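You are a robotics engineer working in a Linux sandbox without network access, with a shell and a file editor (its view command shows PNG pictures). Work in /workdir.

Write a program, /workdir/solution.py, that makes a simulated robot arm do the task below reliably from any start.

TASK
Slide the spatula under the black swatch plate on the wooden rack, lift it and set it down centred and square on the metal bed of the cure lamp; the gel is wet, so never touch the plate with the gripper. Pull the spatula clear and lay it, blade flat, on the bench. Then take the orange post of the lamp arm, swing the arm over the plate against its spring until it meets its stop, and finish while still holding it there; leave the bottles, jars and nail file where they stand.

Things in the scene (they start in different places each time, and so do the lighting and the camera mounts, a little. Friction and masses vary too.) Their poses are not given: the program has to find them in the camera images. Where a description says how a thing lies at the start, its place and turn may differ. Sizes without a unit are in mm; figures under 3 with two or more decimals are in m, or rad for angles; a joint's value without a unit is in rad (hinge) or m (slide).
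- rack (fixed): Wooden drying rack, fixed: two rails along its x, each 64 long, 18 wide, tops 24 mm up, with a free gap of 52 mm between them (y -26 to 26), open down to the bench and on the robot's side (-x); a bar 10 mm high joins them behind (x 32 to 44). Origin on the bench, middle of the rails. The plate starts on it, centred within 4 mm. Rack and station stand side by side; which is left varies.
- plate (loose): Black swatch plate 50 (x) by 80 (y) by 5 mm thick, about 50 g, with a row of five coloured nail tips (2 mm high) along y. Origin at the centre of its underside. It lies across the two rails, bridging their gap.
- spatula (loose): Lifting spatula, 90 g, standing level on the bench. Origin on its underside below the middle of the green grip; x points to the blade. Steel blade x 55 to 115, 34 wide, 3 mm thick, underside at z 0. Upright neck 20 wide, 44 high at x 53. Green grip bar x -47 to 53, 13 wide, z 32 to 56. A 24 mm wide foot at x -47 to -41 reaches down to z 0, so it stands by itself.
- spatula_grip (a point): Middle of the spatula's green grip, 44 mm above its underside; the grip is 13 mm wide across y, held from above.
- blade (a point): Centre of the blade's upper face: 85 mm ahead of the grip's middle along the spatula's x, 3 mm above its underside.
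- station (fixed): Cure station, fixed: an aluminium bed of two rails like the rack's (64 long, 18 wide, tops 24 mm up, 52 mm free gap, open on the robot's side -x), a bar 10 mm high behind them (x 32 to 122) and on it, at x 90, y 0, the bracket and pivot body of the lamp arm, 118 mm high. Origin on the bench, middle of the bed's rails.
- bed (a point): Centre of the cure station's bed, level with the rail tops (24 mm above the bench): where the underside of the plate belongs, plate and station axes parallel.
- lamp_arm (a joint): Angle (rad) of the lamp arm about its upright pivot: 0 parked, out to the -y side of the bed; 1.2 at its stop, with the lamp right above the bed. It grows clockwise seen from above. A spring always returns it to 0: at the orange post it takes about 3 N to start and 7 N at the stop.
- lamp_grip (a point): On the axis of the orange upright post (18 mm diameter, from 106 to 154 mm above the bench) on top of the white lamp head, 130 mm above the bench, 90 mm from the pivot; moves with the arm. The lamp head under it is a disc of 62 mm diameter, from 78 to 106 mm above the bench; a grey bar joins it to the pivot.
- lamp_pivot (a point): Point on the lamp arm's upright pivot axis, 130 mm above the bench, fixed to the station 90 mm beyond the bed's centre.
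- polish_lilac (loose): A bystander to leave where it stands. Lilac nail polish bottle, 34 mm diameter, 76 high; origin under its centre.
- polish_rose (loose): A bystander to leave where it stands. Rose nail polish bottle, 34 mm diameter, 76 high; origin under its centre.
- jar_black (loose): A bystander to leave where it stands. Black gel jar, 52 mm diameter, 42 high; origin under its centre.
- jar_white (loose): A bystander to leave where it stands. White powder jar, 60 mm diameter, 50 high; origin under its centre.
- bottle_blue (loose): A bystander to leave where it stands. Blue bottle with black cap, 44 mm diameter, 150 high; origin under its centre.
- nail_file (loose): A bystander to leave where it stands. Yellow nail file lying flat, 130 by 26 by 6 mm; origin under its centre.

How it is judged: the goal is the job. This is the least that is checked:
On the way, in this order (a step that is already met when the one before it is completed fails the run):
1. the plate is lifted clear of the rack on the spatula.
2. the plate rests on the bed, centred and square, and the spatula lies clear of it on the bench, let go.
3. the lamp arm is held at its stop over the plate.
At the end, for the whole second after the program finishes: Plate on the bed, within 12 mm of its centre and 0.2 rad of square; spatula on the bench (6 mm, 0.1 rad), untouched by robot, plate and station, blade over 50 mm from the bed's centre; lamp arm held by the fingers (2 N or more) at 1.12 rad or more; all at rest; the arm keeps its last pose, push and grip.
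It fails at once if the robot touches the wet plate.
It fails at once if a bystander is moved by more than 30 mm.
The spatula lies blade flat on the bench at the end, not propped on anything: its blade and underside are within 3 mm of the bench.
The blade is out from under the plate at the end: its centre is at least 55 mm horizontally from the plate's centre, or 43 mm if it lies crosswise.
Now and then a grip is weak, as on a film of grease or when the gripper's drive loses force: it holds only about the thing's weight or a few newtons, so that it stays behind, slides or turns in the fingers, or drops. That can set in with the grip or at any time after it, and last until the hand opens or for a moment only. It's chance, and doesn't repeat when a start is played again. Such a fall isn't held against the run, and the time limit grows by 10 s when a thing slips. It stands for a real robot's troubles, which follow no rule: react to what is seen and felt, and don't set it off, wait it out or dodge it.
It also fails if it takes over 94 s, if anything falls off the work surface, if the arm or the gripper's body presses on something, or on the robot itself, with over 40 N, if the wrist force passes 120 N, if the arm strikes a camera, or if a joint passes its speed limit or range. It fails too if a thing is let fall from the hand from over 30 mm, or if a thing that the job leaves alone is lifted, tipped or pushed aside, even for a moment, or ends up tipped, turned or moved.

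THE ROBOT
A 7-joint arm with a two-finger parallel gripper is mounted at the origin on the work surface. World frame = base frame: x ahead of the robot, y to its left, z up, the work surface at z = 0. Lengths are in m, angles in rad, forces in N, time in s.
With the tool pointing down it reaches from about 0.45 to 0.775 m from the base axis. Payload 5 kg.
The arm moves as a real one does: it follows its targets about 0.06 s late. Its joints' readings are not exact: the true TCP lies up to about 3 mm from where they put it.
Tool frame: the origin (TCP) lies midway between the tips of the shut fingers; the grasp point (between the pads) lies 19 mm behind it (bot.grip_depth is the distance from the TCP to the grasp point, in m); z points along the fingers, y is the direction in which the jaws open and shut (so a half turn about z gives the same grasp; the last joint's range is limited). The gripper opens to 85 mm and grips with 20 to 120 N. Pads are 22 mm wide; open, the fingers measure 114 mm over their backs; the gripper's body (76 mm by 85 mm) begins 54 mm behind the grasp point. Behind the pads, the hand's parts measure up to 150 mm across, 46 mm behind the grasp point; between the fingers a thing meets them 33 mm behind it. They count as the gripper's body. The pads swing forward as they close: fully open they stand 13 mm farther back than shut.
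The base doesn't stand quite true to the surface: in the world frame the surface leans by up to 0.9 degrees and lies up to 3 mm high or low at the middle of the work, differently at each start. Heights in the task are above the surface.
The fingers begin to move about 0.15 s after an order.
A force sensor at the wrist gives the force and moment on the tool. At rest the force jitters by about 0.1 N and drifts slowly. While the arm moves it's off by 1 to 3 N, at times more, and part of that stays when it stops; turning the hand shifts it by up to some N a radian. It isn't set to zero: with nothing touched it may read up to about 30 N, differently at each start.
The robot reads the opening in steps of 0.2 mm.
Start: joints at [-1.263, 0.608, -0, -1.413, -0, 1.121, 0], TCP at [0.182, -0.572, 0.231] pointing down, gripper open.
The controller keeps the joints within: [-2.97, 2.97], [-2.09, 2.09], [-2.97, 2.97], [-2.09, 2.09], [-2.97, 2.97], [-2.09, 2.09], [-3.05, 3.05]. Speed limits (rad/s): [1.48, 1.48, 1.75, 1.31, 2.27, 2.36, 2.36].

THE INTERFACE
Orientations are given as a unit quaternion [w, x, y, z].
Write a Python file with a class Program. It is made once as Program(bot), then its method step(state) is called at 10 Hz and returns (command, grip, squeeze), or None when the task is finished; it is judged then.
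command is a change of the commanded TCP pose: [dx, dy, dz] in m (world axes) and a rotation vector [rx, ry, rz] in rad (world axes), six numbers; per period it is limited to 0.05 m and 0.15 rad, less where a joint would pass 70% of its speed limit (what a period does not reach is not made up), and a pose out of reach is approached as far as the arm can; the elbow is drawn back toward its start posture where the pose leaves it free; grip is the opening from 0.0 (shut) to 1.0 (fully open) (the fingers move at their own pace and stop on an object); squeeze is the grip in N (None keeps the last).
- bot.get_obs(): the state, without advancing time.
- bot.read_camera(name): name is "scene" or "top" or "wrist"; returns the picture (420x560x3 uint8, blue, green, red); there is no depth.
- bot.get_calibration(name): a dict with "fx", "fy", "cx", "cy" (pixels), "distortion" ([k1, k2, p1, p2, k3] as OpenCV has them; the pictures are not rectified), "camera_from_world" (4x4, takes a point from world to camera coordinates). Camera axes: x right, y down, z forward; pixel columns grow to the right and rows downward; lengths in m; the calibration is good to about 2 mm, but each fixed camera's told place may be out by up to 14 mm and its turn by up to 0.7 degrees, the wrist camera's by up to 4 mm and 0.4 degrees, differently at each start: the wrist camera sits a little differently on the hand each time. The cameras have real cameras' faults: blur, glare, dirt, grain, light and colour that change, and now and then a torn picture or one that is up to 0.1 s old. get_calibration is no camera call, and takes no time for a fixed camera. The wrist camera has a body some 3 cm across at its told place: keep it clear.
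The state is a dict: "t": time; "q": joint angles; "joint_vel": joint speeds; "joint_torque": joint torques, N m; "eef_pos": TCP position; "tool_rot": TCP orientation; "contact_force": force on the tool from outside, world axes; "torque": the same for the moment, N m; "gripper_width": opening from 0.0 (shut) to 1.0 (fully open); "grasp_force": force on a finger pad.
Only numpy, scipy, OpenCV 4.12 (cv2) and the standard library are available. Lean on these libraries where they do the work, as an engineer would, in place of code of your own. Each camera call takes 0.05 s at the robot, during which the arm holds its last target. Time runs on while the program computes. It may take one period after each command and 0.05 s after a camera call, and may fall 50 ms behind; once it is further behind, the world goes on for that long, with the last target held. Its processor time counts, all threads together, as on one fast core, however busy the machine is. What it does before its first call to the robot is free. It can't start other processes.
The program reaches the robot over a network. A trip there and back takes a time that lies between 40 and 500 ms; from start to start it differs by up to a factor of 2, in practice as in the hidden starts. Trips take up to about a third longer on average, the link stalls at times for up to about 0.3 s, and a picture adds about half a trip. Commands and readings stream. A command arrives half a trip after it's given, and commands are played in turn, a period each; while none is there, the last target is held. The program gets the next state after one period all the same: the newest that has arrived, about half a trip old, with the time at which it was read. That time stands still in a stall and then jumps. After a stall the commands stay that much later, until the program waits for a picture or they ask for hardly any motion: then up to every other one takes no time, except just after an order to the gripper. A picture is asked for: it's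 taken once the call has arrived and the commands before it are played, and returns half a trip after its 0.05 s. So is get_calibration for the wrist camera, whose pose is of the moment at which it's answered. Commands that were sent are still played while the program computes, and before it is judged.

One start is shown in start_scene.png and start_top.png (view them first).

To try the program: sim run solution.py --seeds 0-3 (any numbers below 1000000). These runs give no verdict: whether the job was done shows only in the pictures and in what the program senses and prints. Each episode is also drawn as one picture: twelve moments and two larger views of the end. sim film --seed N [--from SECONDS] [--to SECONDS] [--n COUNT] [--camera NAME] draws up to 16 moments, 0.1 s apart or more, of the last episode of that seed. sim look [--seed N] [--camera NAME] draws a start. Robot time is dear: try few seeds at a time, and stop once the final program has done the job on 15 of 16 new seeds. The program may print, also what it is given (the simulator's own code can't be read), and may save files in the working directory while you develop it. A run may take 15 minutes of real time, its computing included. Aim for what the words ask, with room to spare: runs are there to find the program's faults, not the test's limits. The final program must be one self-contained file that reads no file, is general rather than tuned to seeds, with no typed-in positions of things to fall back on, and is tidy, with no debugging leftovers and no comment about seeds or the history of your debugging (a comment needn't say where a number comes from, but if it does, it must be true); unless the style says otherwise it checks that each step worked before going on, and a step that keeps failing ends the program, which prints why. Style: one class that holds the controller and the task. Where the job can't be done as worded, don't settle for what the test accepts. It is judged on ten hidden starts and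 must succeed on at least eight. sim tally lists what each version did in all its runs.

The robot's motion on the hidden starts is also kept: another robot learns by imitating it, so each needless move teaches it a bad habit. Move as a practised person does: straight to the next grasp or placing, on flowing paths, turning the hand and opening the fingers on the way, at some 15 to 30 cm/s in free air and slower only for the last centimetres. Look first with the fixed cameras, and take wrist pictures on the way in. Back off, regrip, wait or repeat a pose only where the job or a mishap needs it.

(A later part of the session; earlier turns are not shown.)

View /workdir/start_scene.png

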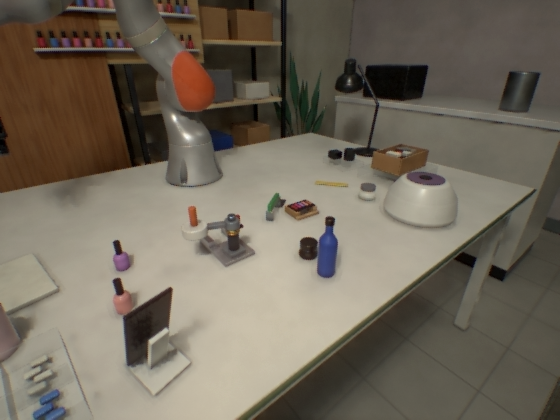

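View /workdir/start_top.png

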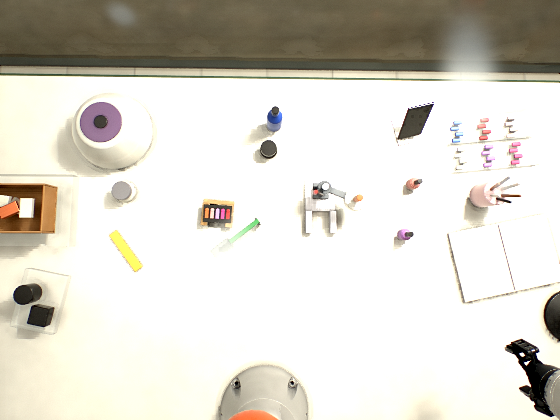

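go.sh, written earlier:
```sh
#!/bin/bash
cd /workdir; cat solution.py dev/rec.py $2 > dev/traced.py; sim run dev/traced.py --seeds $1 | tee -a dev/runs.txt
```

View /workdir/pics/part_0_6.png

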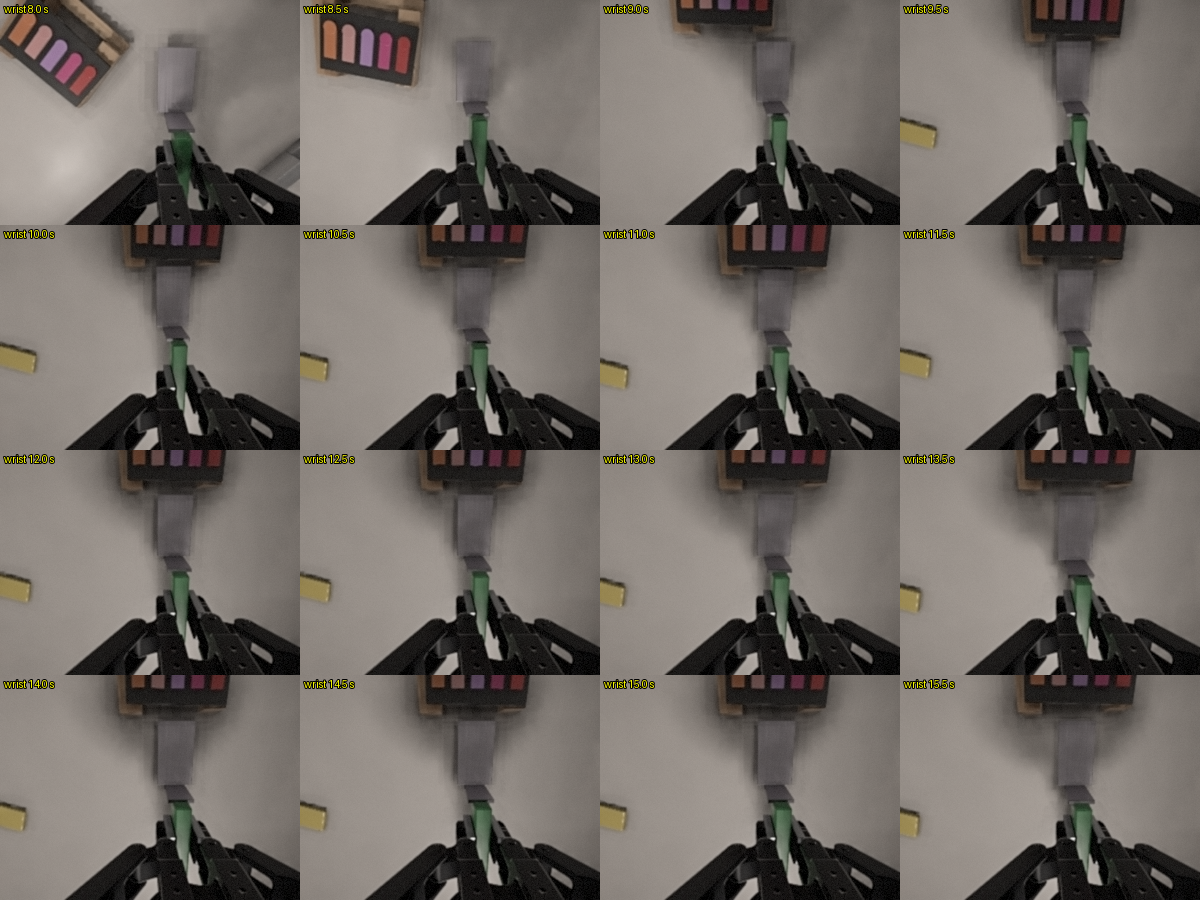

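```bash
cd /workdir; sed -n 732,795p solution.py; cat dev/inj.sh; cat dev/go.sh; ls dev; ls -t dev/data | head; tail -30 dev/runs.txt; cat dev/show.py; cat dev/dbg.py
```

View /workdir/dev/m.png

```text
        give = np.zeros(3)
        for key in convolve1d(path, BLEND, axis=0, mode="nearest")[1:]:
            if yielding:
                force = self.force() @ self.hand()[:3, :3]
                give += GIVE * (force - np.clip(force, -1, 1))
            yield from self.tick(key + np.r_[frames(key)[:3, :3] @ give, 0, 0, 0])

    # ------------------------------------------------------------ acting and feeling
    def tick(self, key):
        """Send one period's command."""
        turn = Rotation.from_euler("xyz", key[3:]) * Rotation.from_euler("xyz", self.key[3:]).inv()
        command, self.key = np.r_[key[:3] - self.key[:3], turn.as_rotvec()], key
        yield command, self.opening / JAW_SPAN, SQUEEZE
        self.watch()

    def watch(self):
        self.trail.append((self.hand(), self.force()))
        if self.held and abs(self.width() - {"spatula": BAR_WIDTH, "post": POST_WIDTH}[self.held]) > 6 * MM:
            raise Mishap(f"the {self.held} has slipped out of the grip")
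        if self.held == "spatula" and self.state["grasp_force"] < SQUEEZE / 4:
            raise Mishap("the grip has gone weak")
        if np.linalg.norm(self.force()) > self.guard:
            raise Mishap("the hand has bumped into something")

    def wait(self, done, trouble):
        for _ in range(30):
            yield from self.tick(self.key)
            if done():
                return
        raise Mishap(trouble)

    def settle(self):
        """Come to rest and get fresh readings; the wrist camera answers once all commands are played."""
        for _ in range(2):
            yield from self.tick(self.key)
        self.bot.get_calibration("wrist")
        self.state = self.bot.get_obs()
        self.watch()

    def close(self, width, name):
        self.opening = 0.0
        yield from self.wait(lambda: self.state["grasp_force"] > SQUEEZE / 2 or self.width() < width / 2,
                             f"the fingers do not get a firm hold of the {name}")
        if abs(self.width() - width) > 4 * MM:
            raise Mishap(f"the fingers have missed the {name}")
        self.held = name

    def back_off(self):
        """Stop, and if the hand presses on something, return to where it was still free."""
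        yield from self.settle()
        free = [pose for pose, force in self.trail if np.linalg.norm(force) < BUMP / 3]
        if np.linalg.norm(self.force()) > BUMP and free:
            yield from self.follow([(hand_key(free[-1]), SLOW)])
            yield from self.settle()
        self.put("hand", None, self.hand(), HAND_DOUBT)

    def hand(self):
        pose = np.eye(4)
        pose[:3, :3] = Rotation.from_quat(self.state["tool_rot"], scalar_first=True).as_matrix() * (1, -1, -1)
        pose[:3, 3] = self.state["eef_pos"]
        return pose

    def width(self):
        return self.state["gripper_width"] * JAW_SPAN
inj () 
{ 
    ( cat dev/inj.py;
    echo "PHASE,TICK,LONG,WIDE='$2',$3,$4,$5" ) > dev/inj_now.py;
    dev/go.sh $1 dev/inj_now.py
}
#!/bin/bash
cd /workdir; cat solution.py dev/rec.py $2 > dev/traced.py; sim run dev/traced.py --seeds $1 | tee -a dev/runs.txt
a.png
b.png
data
dbg.py
dry.py
ed.py
go.sh
inj.py
inj.sh
inj_now.py
kin.py
layouts.pkl
looks
m.png
m0.png
m1.png
part_const.py
part_head.py
part_see.py
probe.py
rec.py
rect.py
runs.txt
show.py
t_flip.py
t_lay.py
t_see.py
t_top.py
traced.py
run_17992205840_3182.pkl
run_17992205509_2038.pkl
run_17992205116_840.pkl
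run_17992204807_32230.pkl
run_17992203592_30486.pkl
run_17992203341_29578.pkl
run_17992203011_28520.pkl
run_17992201793_27403.pkl
run_17992201585_26412.pkl
run_17992201328_25408.pkl
seed 8: ran (36.57 s, 0.73 s of it while the program computed)
  peaks (forces smoothed over 0.04 s; joint_speed as a share of its limit): {'wrist_N': 13.36, 'joint_speed': 0.59}
  printed:
    16.8 s: INJECT deliver
    16.9 s: the grip has gone weak
    Done: the plate is on the bed and the lamp is held at its stop.
    LOG dev/data/run_17992205116_840.pkl | plate on bed [ 0.1 -1.1 24.2 -0.4 -1.2  4.3] | end force [  0.2 -13.6   1.1] width 17.1
    |t |s pl89 sp80 st90 ja100 bo95 fi100 ra91 |w sp81 |w st71 sp81 |w sp85 pl86 ra86 |w sp80 pl84 |w sp82 [rest 2.2] |w pl99(27) pl99 sp82(22) |w sp80 pl81(12) st78 |w sp91 pl79 st83 [rest 2.4] |w st75 pl91 sp87
seed 8 drawn, picture: /workdir/pics/film_18_8.png
1 run
seed 9: ran (30.62 s, 1.28 s of it while the program computed)
  peaks (forces smoothed over 0.04 s; joint_speed as a share of its limit): {'wrist_N': 67.89, 'joint_speed': 0.52}
  printed:
    15.4 s: INJECT lay_down
    16.0 s: the hand has bumped into something
    Done: the plate is on the bed and the lamp is held at its stop.
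    LOG dev/data/run_17992205509_2038.pkl | plate on bed [-0.1  0.9 24.1 -1.9 -0.6 -2. ] | end force [ 11.5 -10.7   0.2] width 17.1
    |t |s pl89 sp93 st77 ja97 bo87 fi100 ra89 |w pl89 ra76 st77 sp87 |w sp77 pl85 ra100 |w sp80 pl81 |w sp74 pl84 st68 |w sp71 pl80 st86 [rest 2.4] |w sp74(1171) |w sp85(20) [rest 3.1] |w st69 pl87 sp81
seed 9 drawn, picture: /workdir/pics/film_19_9.png
1 run
seed 10: ran (31.32 s, 0.39 s of it while the program computed)
  peaks (forces smoothed over 0.04 s; joint_speed as a share of its limit): {'wrist_N': 24.92, 'joint_speed': 0.54}
  printed:
    21.9 s: INJECT swing_lamp
    22.3 s: the post has slipped out of the grip
    Done: the plate is on the bed and the lamp is held at its stop.
    LOG dev/data/run_17992205840_3182.pkl | plate on bed [-1.  -1.3 24.1 -0.1 -0.5  8.4] | end force [  5.  -11.2   3. ] width 17.1
    |t |s pl91 sp93 st82 ja100 bo100 fi100 ra80 |w pl79 ra78 st80 sp79 |w sp88 pl90 ra89 |w sp86 pl82 |w sp79 pl81 st67 |w sp80 pl81 st81 [rest 2.6] |w st69 pl89 sp90 |w st69
seed 10 drawn, picture: /workdir/pics/film_20_10.png
1 run
"""show.py LOG [pics|trace t0 t1]"""
import sys,pickle,glob; sys.path.insert(0,'.')
from solution import *
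np.set_printoptions(precision=1,suppress=True,linewidth=200)
def load(a):
    f=sorted(glob.glob('dev/data/run_*'))[int(a)] if a.lstrip('-').isdigit() and len(a)<4 else glob.glob('dev/data/run_*%s*'%a)[0]
    return pickle.load(open(f,'rb'))
def overlay(p,v,im,k=1.5):
    o=cv2.resize(im,None,fx=k,fy=k,interpolation=cv2.INTER_CUBIC)
    for n in SHAPES:
        if n in p.local:
            pts,c,nn=p.edges(v,n,p.pose(n,v.camera))
            if len(pts):
                for u in project(v,p.pose(n,v.camera),pts)[0]: cv2.circle(o,tuple(np.round((u+.5)*k-.5).astype(int).tolist()),1,(255,255,0) if n=='plate' else (255,0,0),-1)
    return o
if __name__=='__main__':
  log,fits=load(sys.argv[1])
  if sys.argv[2]=='pics':
    pics=[(l[1][0],l[2]) for l in log if l[0]=='read_camera'];cal={l[1][0]:l[2] for l in log[::-1] if l[0]=='get_calibration'};ims=[]
    sel=[int(a) for a in sys.argv[3:]] or range(2,len(pics))
    for i in sel:
        c,im=pics[i];f=[x for x in fits if x[0]<=max(i+1,2)][-1];p=Program(None);p.restore(f[5]);p.state=f[6]
        o=overlay(p,make_view(c,im,cal[c]),im,1.1 if len(sel)>4 else 1.7);cv2.putText(o,'%d t=%.1f'%(i,f[6]['t']),(5,25),0,.7,(0,0,255),2);ims.append(o)
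    n=3 if len(sel)>4 else 2
    while len(ims)%n: ims.append(ims[0]*0)
    cv2.imwrite('dev/m.png',np.vstack([np.hstack(ims[r:r+n]) for r in range(0,len(ims),n)]))
  else:
    for n,a,r in log:
        if n=='state': st=r
        if n=='cmd' and float(sys.argv[3])<=st['t']<=float(sys.argv[4]):
            print('%.2f'%st['t'],st['eef_pos']*1000,'cmd-meas',(a[0][:3]-st['eef_pos'])*1000,'F',st['contact_force']-a[3],'M',st['torque']*100,'w %.1f g %.0f'%(st['gripper_width']*85,st['grasp_force']),'cpu %.2f'%a[2],'/'.join(x[:6] for x in a[1][3:-1]))
import sys; sys.path.insert(0,'dev')
from show import *
log,fits=load(sys.argv[1]);i=int(sys.argv[2]);name=sys.argv[3]
pics=[(l[1][0],l[2]) for l in log if l[0]=='read_camera'];cal={l[1][0]:l[2] for l in log[::-1] if l[0]=='get_calibration'}
c,im=pics[i];v=make_view(c,im,cal[c]);ims=[]
for f in fits:
    p=Program(None);p.restore(f[5]);p.state=f[6]
    if f[1]=='wrist': print(f[0]-1,f[2],round(f[4],2),'rack',key_of(p.pose('rack'))*1000,'pl/rack',key_of(p.pose('plate','rack'))[[0,1,5]]*1000,'cam',key_of(p.local['wrist'])*1000,'sp',key_of(p.local['spatula'])[[0,2,4]]*1000)
    if f[0]==i+1:
        o=overlay(p,v,im,4);u=project(v,p.pose(name,c),np.zeros((1,3)))[0][0]*4;x=int(np.clip(u[0]-450,0,2240-900));y=int(np.clip(u[1]-300,0,1680-600));ims.append(o[y:y+600,x:x+900])
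while len(ims)%2: ims.append(ims[0]*0)
cv2.imwrite('dev/m.png',np.vstack([np.hstack(ims[r:r+2]) for r in range(0,len(ims),2)]))
```

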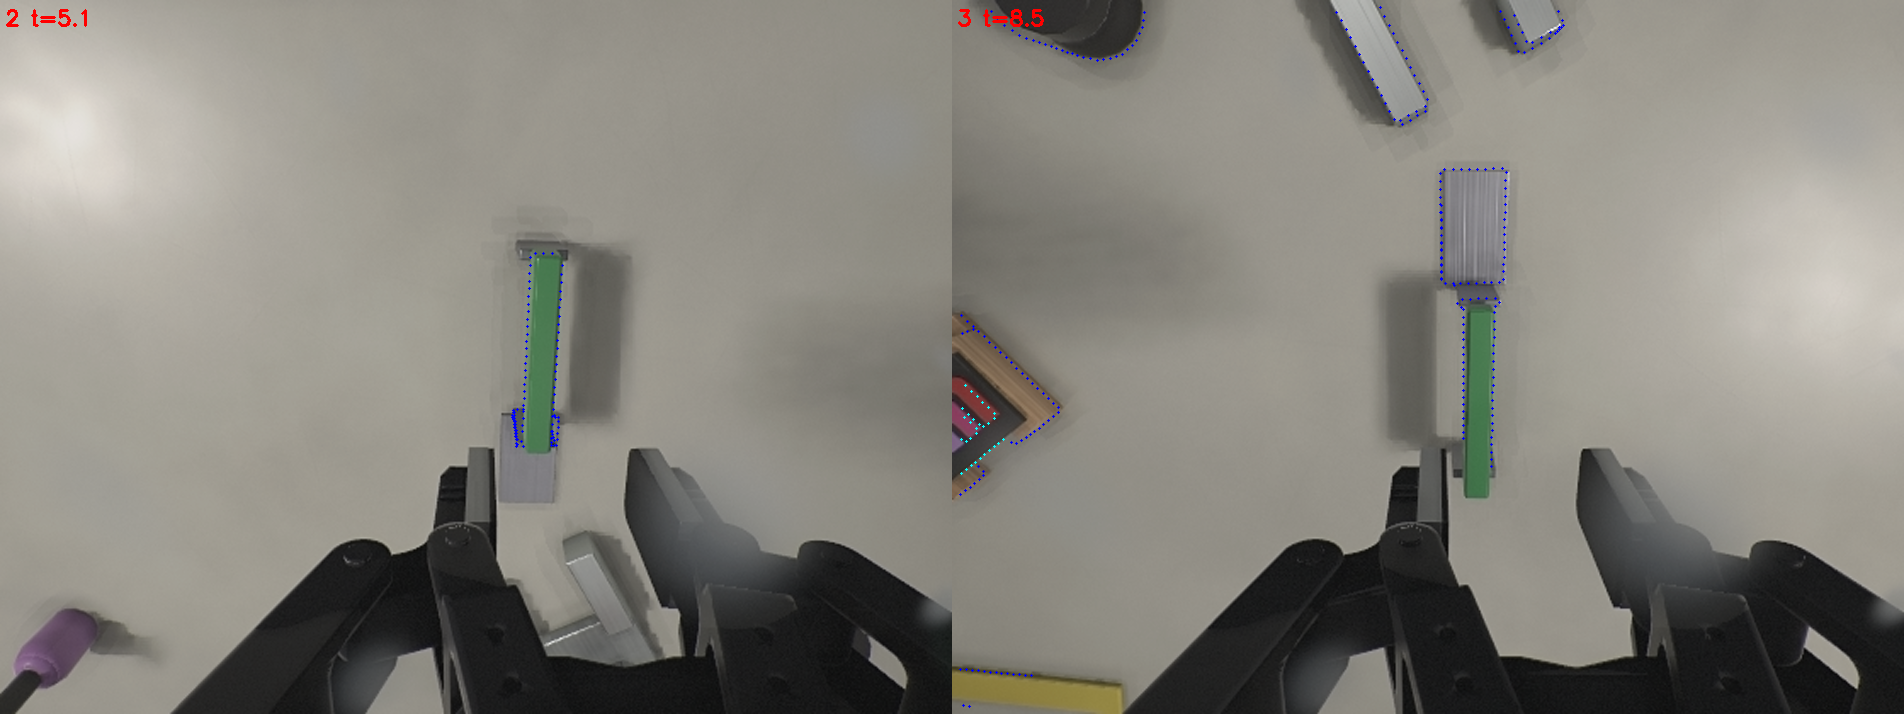

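```bash
cd /workdir; cat dev/t_flip.py; ls dev/looks | head; ls dev/looks | wc -l; cat dev/rec.py; cat dev/inj.py; grep -c . dev/runs.txt; grep '|t' dev/runs.txt | cut -c1-130
```

```bash
cd /workdir; cat > dev/crop.py <<'E'
import sys; sys.path.insert(0,'dev')
from show import *
rows=[]
for a in sys.argv[1:]:
    log,fits=load(a)
    pics=[(l[1][0],l[2]) for l in log if l[0]=='read_camera'];cal={l[1][0]:l[2] for l in log[::-1] if l[0]=='get_calibration'}
    f=[x for x in fits if x[0]<=2][-1];p=Program(None);p.restore(f[5]);p.state=f[6];ims=[]
    for c,im in pics[:2]:
        v=make_view(c,im,cal[c]);u=project(v,p.pose('spatula',c),np.array([[0,0,.03]]))[0][0]
        for o in (cv2.resize(im,None,fx=3,fy=3,interpolation=cv2.INTER_CUBIC),overlay(p,v,im,3)):
            ims.append(cv2.getRectSubPix(o,(450,450),tuple(map(float,u*3))))
    rows.append(np.hstack(ims))
cv2.imwrite('dev/m.png',np.vstack(rows))
E
python3 dev/crop.py _840
```

View /workdir/dev/m.png

```text
import sys,os; sys.path.insert(0,'dev')
from t_see import *
import subprocess
rows=pickle.load(open('dev/layouts.pkl','rb'))
FL=frame(.006,yaw=np.pi);res=[]
for s,out,Q in rows:
    if 'spatula' not in Q: continue
    im=cv2.imread(f'dev/looks/top_{s}.png');p=new();v=make_view('top',im,sh[0][2])
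    for n in Q: p.put(n,None,Q[n],np.zeros(6))
    C=np.diag(np.square([.002,.001,0,0,0,.02]))
    sc=[p.scan(v,'spatula',p.pose('spatula','top')@T,C)[0] for T in (np.eye(4),FL)]
    res.append((sc[0]-sc[1],s,Q))
res.sort(key=lambda r:r[0]);ims=[]
for m,s,Q in res[:24]:
    f=f'dev/looks/scene_{s}.png'
    if not os.path.exists(f): os.rename(subprocess.check_output(['sim','look','--seed',str(s),'--camera','scene']).decode().split()[1],f)
    im=cv2.imread(f);p=new();p.put('scene',None,np.linalg.inv(sh[1][2]['camera_from_world']),np.zeros(6));v=make_view('scene',im,sh[1][2])
    p.put('spatula',None,Q['spatula'],np.zeros(6))
    sp=p.spots(v,'green',.02,.044,1)
    if not len(sp): print(s,'none');continue
    T0=p.pose('bench','scene')@frame(*sp[0][:2],0,yaw_of(Q['spatula']))
    C=np.diag(np.square([.014,.006,0,0,0,.04]))
    r=[p.scan(v,'spatula',T0@T,C) for T in (np.eye(4),FL)]
    print(s,'top %.3f scene %.3f'%(m,r[0][0]-r[1][0]),r[0][0].round(2) if r[0][0] else 0)
    u=project(v,T0,np.array([[0,0,.03]]))[0][0].astype(int)
    a=cv2.resize(im[u[1]-35:u[1]+35,u[0]-50:u[0]+50],None,fx=2.4,fy=2.4,interpolation=cv2.INTER_CUBIC)
    v=make_view('top',im,sh[0][2]);u,t=project(v,p.pose('spatula','top'),np.array([[0,0,.03],[.14,0,0]]))[0].astype(int)
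    b=cv2.imread(f'dev/looks/top_{s}.png');cv2.circle(b,tuple(t.tolist()),2,(0,0,255),-1)
    b=cv2.resize(b[u[1]-50:u[1]+50,u[0]-50:u[0]+50],None,fx=2.4,fy=2.4,interpolation=cv2.INTER_CUBIC);cv2.putText(b,str(s),(5,25),0,.8,(0,0,255),2)
    ims.append(np.vstack([b,a]))
while len(ims)<24: ims.append(ims[0]*0)
cv2.imwrite('dev/m.png',np.vstack([np.hstack(ims[r*8:r*8+8]) for r in range(3)]))
ov_0.png
ov_1.png
ov_10.png
ov_100.png
ov_101.png
ov_102.png
ov_103.png
ov_104.png
ov_105.png
ov_106.png
368

# ---- development recorder, appended to a copy of the solution
import pickle as _pk, time as _tm, os as _os
np.set_printoptions(precision=1,suppress=True,linewidth=200)
_Base=Program
class _Bot:
    def __init__(s,b,log): s.b=b; s.log=log; s.grip_depth=b.grip_depth
    def __getattr__(s,n):
        def f(*a):
            r=getattr(s.b,n)(*a); s.log.append((n,a,r)); return r
        return f
class Program(_Base):
    def __init__(s,bot):
        s.log=[]; s.fits=[]; s.name='dev/data/run_%d_%d.pkl'%(_tm.time()*10,_os.getpid()); s.notes=[]
        super().__init__(_Bot(bot,s.log))
    def step(s,st):
        t=_tm.process_time(); s.log.append(('state',(),st))
        try: r=super().step(st); r=s.inject(r)
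        except Exception:
            import traceback; print(traceback.format_exc()); r=None
        g=s.task; stack=[]
        while g is not None and hasattr(g,'gi_code'): stack.append(g.gi_code.co_name); g=g.gi_yieldfrom
        s.log.append(('cmd',(None if s.key is None else s.key.copy(),stack,_tm.process_time()-t,s.zero),r))
        if r is None:
            print('LOG',s.name,'| plate on bed',key_of(s.pose('plate','station'))*1000 if 'station' in s.local and 'plate' in s.local else None, '| end force',s.force(),'width %.1f'%(s.width()*1000))
            print(' '.join(s.notes))
            _pk.dump((s.log,s.fits),open(s.name,'wb'))
        return r
    def inject(s,r): return r
    def rest_height(s,p):
        h=super().rest_height(p); s.notes.append('[rest %.1f]'%(h*1000)); return h
    def refine(s,*a):
        r=super().refine(*a); s.share=max(s.share,r[0]); return r
    def correct(s,n,b,A,t):
        s.chi=t@np.linalg.solve(np.eye(6)+A@s.cov0,A)@t; super().correct(n,b,A,t)
    def picture(s,c):
        s.notes.append('|%s'%c[0]); return super().picture(c)
    def track(s,v,n,*a):
        s.share=0; s.chi=0; s.cov0=s.belief(v,n)[1]; ok=super().track(v,n,*a); s.notes.append('%s%s%d%s'%(n[:2],'' if ok else '!',100*s.share,'(%d)'%s.chi if s.chi>12 else ''))
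        s.fits.append((sum(l[0]=='read_camera' for l in s.log),v.camera,n,ok,s.share,s.snapshot(),s.state)); return ok

# ---- development only: stand-in for a slip, the fingers loosen briefly and the program is not told
_Rec=Program
class Program(_Rec):
    count=0; left=0; done=False; mask=0
    def step(s,st):
        if s.mask>0:
            s.mask-=1; st=dict(st,grasp_force=25.0 if WIDE else 3.0)
        return super().step(st)
    def watch(s):
        if s.mask>0: s.state=dict(s.state,grasp_force=25.0 if WIDE else 3.0)
        super().watch()
    def inject(s,r):
        if r is None: return r
        g=s.task; stack=[]
        while g is not None and hasattr(g,'gi_code'): stack.append(g.gi_code.co_name); g=g.gi_yieldfrom
        if not s.done and '/'.join(stack).endswith(PHASE+'/follow/tick'):
            s.count+=1
            if s.count==TICK: s.done=True; s.left=LONG; s.mask=LONG+10; print('%.1f s: INJECT'%s.state['t'],PHASE)
        if s.left>0 and r[1]==0 and WIDE:
            s.left-=1; return r[0],WIDE/85,r[2]
        return r
196
    |t |s pl95 sp94 st80 ja100 bo82 fi100 ra93 |w st81 sp87 |w pl77 ra73 ja51 sp66 |w st72 sp77 |w sp92 pl98 |w st67 sp52 |w ja47 
    |t |s pl87 sp91 st81 ja100 bo100 fi100 ra78 |w pl59 ra84 st69 ja48 sp79 |w sp75 pl100 ra100 |w sp64 pl86 |w sp68(12) pl84 st78
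    |t |s pl91 sp89 st71 ja100 bo100 fi100 ra84 |w pl67 ra75 st79 sp79 |w sp82 pl53 ra92(26) |w sp78 pl84 |w sp78 pl87 st82 |w sp7
    |t |s pl99 sp92 st81 ja97 bo98 fi100 ra85 |w pl88 ra81 sp84 |w sp78 pl93 ra78 |w sp64(14) pl84 |w sp73 pl84 st69 |w sp73 pl78 
    |t |s pl100 sp90 st80 ja100 bo100 fi98 ra90 |w pl91 ra78 st64 sp67 |w pl93 sp82 |w sp74 pl!0 ra96 |w sp73 pl!0 ra100 |w sp74 p
    |t |s pl90 sp80 st81 ja100 bo100 fi100 ra91 |w pl93 ra80 st77 sp84 |w sp94 |w sp87(13) pl95(79) pl96 |w pl95 sp80 |w sp87 pl94
    |t |s pl89 sp87 st82 ja100 bo100 fi100 ra84 |w st76 sp87 |w pl91 sp84 |w sp88 pl94 ra100 |w sp82 pl88 |w sp73 pl84 st85 |w sp7
    |t |s pl97 sp92 st80 ja100 bo95 fi83 ra95 |w pl89 ra77 st71 sp75 |w pl97 sp68 |w sp83 pl86 ra82 |w sp85 |w sp97 pl95(58) pl95 
    |t |s pl100 sp90 st80 ja100 bo100 fi98 ra90 |w pl91 ra78 st65 sp68 [rest 4.8] |w sp83 |w sp77 pl90 ra100 |w sp76 pl85 |w sp91(
    |t |s pl91 sp92 st82 ja100 bo100 fi100 ra94 |w pl88 ra60 sp78 |w sp51 pl93(42) pl93 |w pl92 ra84 sp46(52) |w pl100 ra82 st72 s
    |t |s pl88 sp92 st80 ja97 bo98 fi100 ra85 |w pl83 ra75 sp81 |w sp79 pl87 ra97 |w sp89(17) pl87(44) pl87 |w sp76(18) |w pl88 ra
    |t |s pl100 sp90 st80 ja100 bo100 fi98 ra90 |w pl91 ra77 st64 sp67 [rest 4.8] |w sp82 |w sp84(13) |w sp88 |w sp76 pl89 ra97 |w
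    |t |s pl91 sp92 st82 ja100 bo100 fi100 ra94 |w pl89 ra58 sp82 |w sp71 |w sp87 |w sp!47 |w sp!37 |w sp!31
    |t |s pl88 sp92 st80 ja97 bo98 fi100 ra85 |w pl81 ra75 sp84 |w sp78 pl81 ra100 |w sp94(20) |w sp82 pl83 ra75
    |t |s pl88 sp92 st80 ja97 bo98 fi100 ra85 |w pl83 ra77 sp84 |w sp77 pl81 ra100 |w pl86(42) pl86 sp92(16) |w sp80 pl80 ra74 |w 
    |t |s pl89 sp80 st90 ja100 bo95 fi100 ra91 |w sp81 |w st71 sp81 |w sp85 pl86 ra86 |w sp80 pl84 |w sp82 [rest 2.2] |w pl99(27) 
    |t |s pl89 sp93 st77 ja97 bo87 fi100 ra89 |w pl89 ra76 st77 sp87 |w sp77 pl85 ra100 |w sp80 pl81 |w sp74 pl84 st68 |w sp71 pl8
    |t |s pl91 sp93 st82 ja100 bo100 fi100 ra80 |w pl79 ra78 st80 sp79 |w sp88 pl90 ra89 |w sp86 pl82 |w sp79 pl81 st67 |w sp80 pl
```

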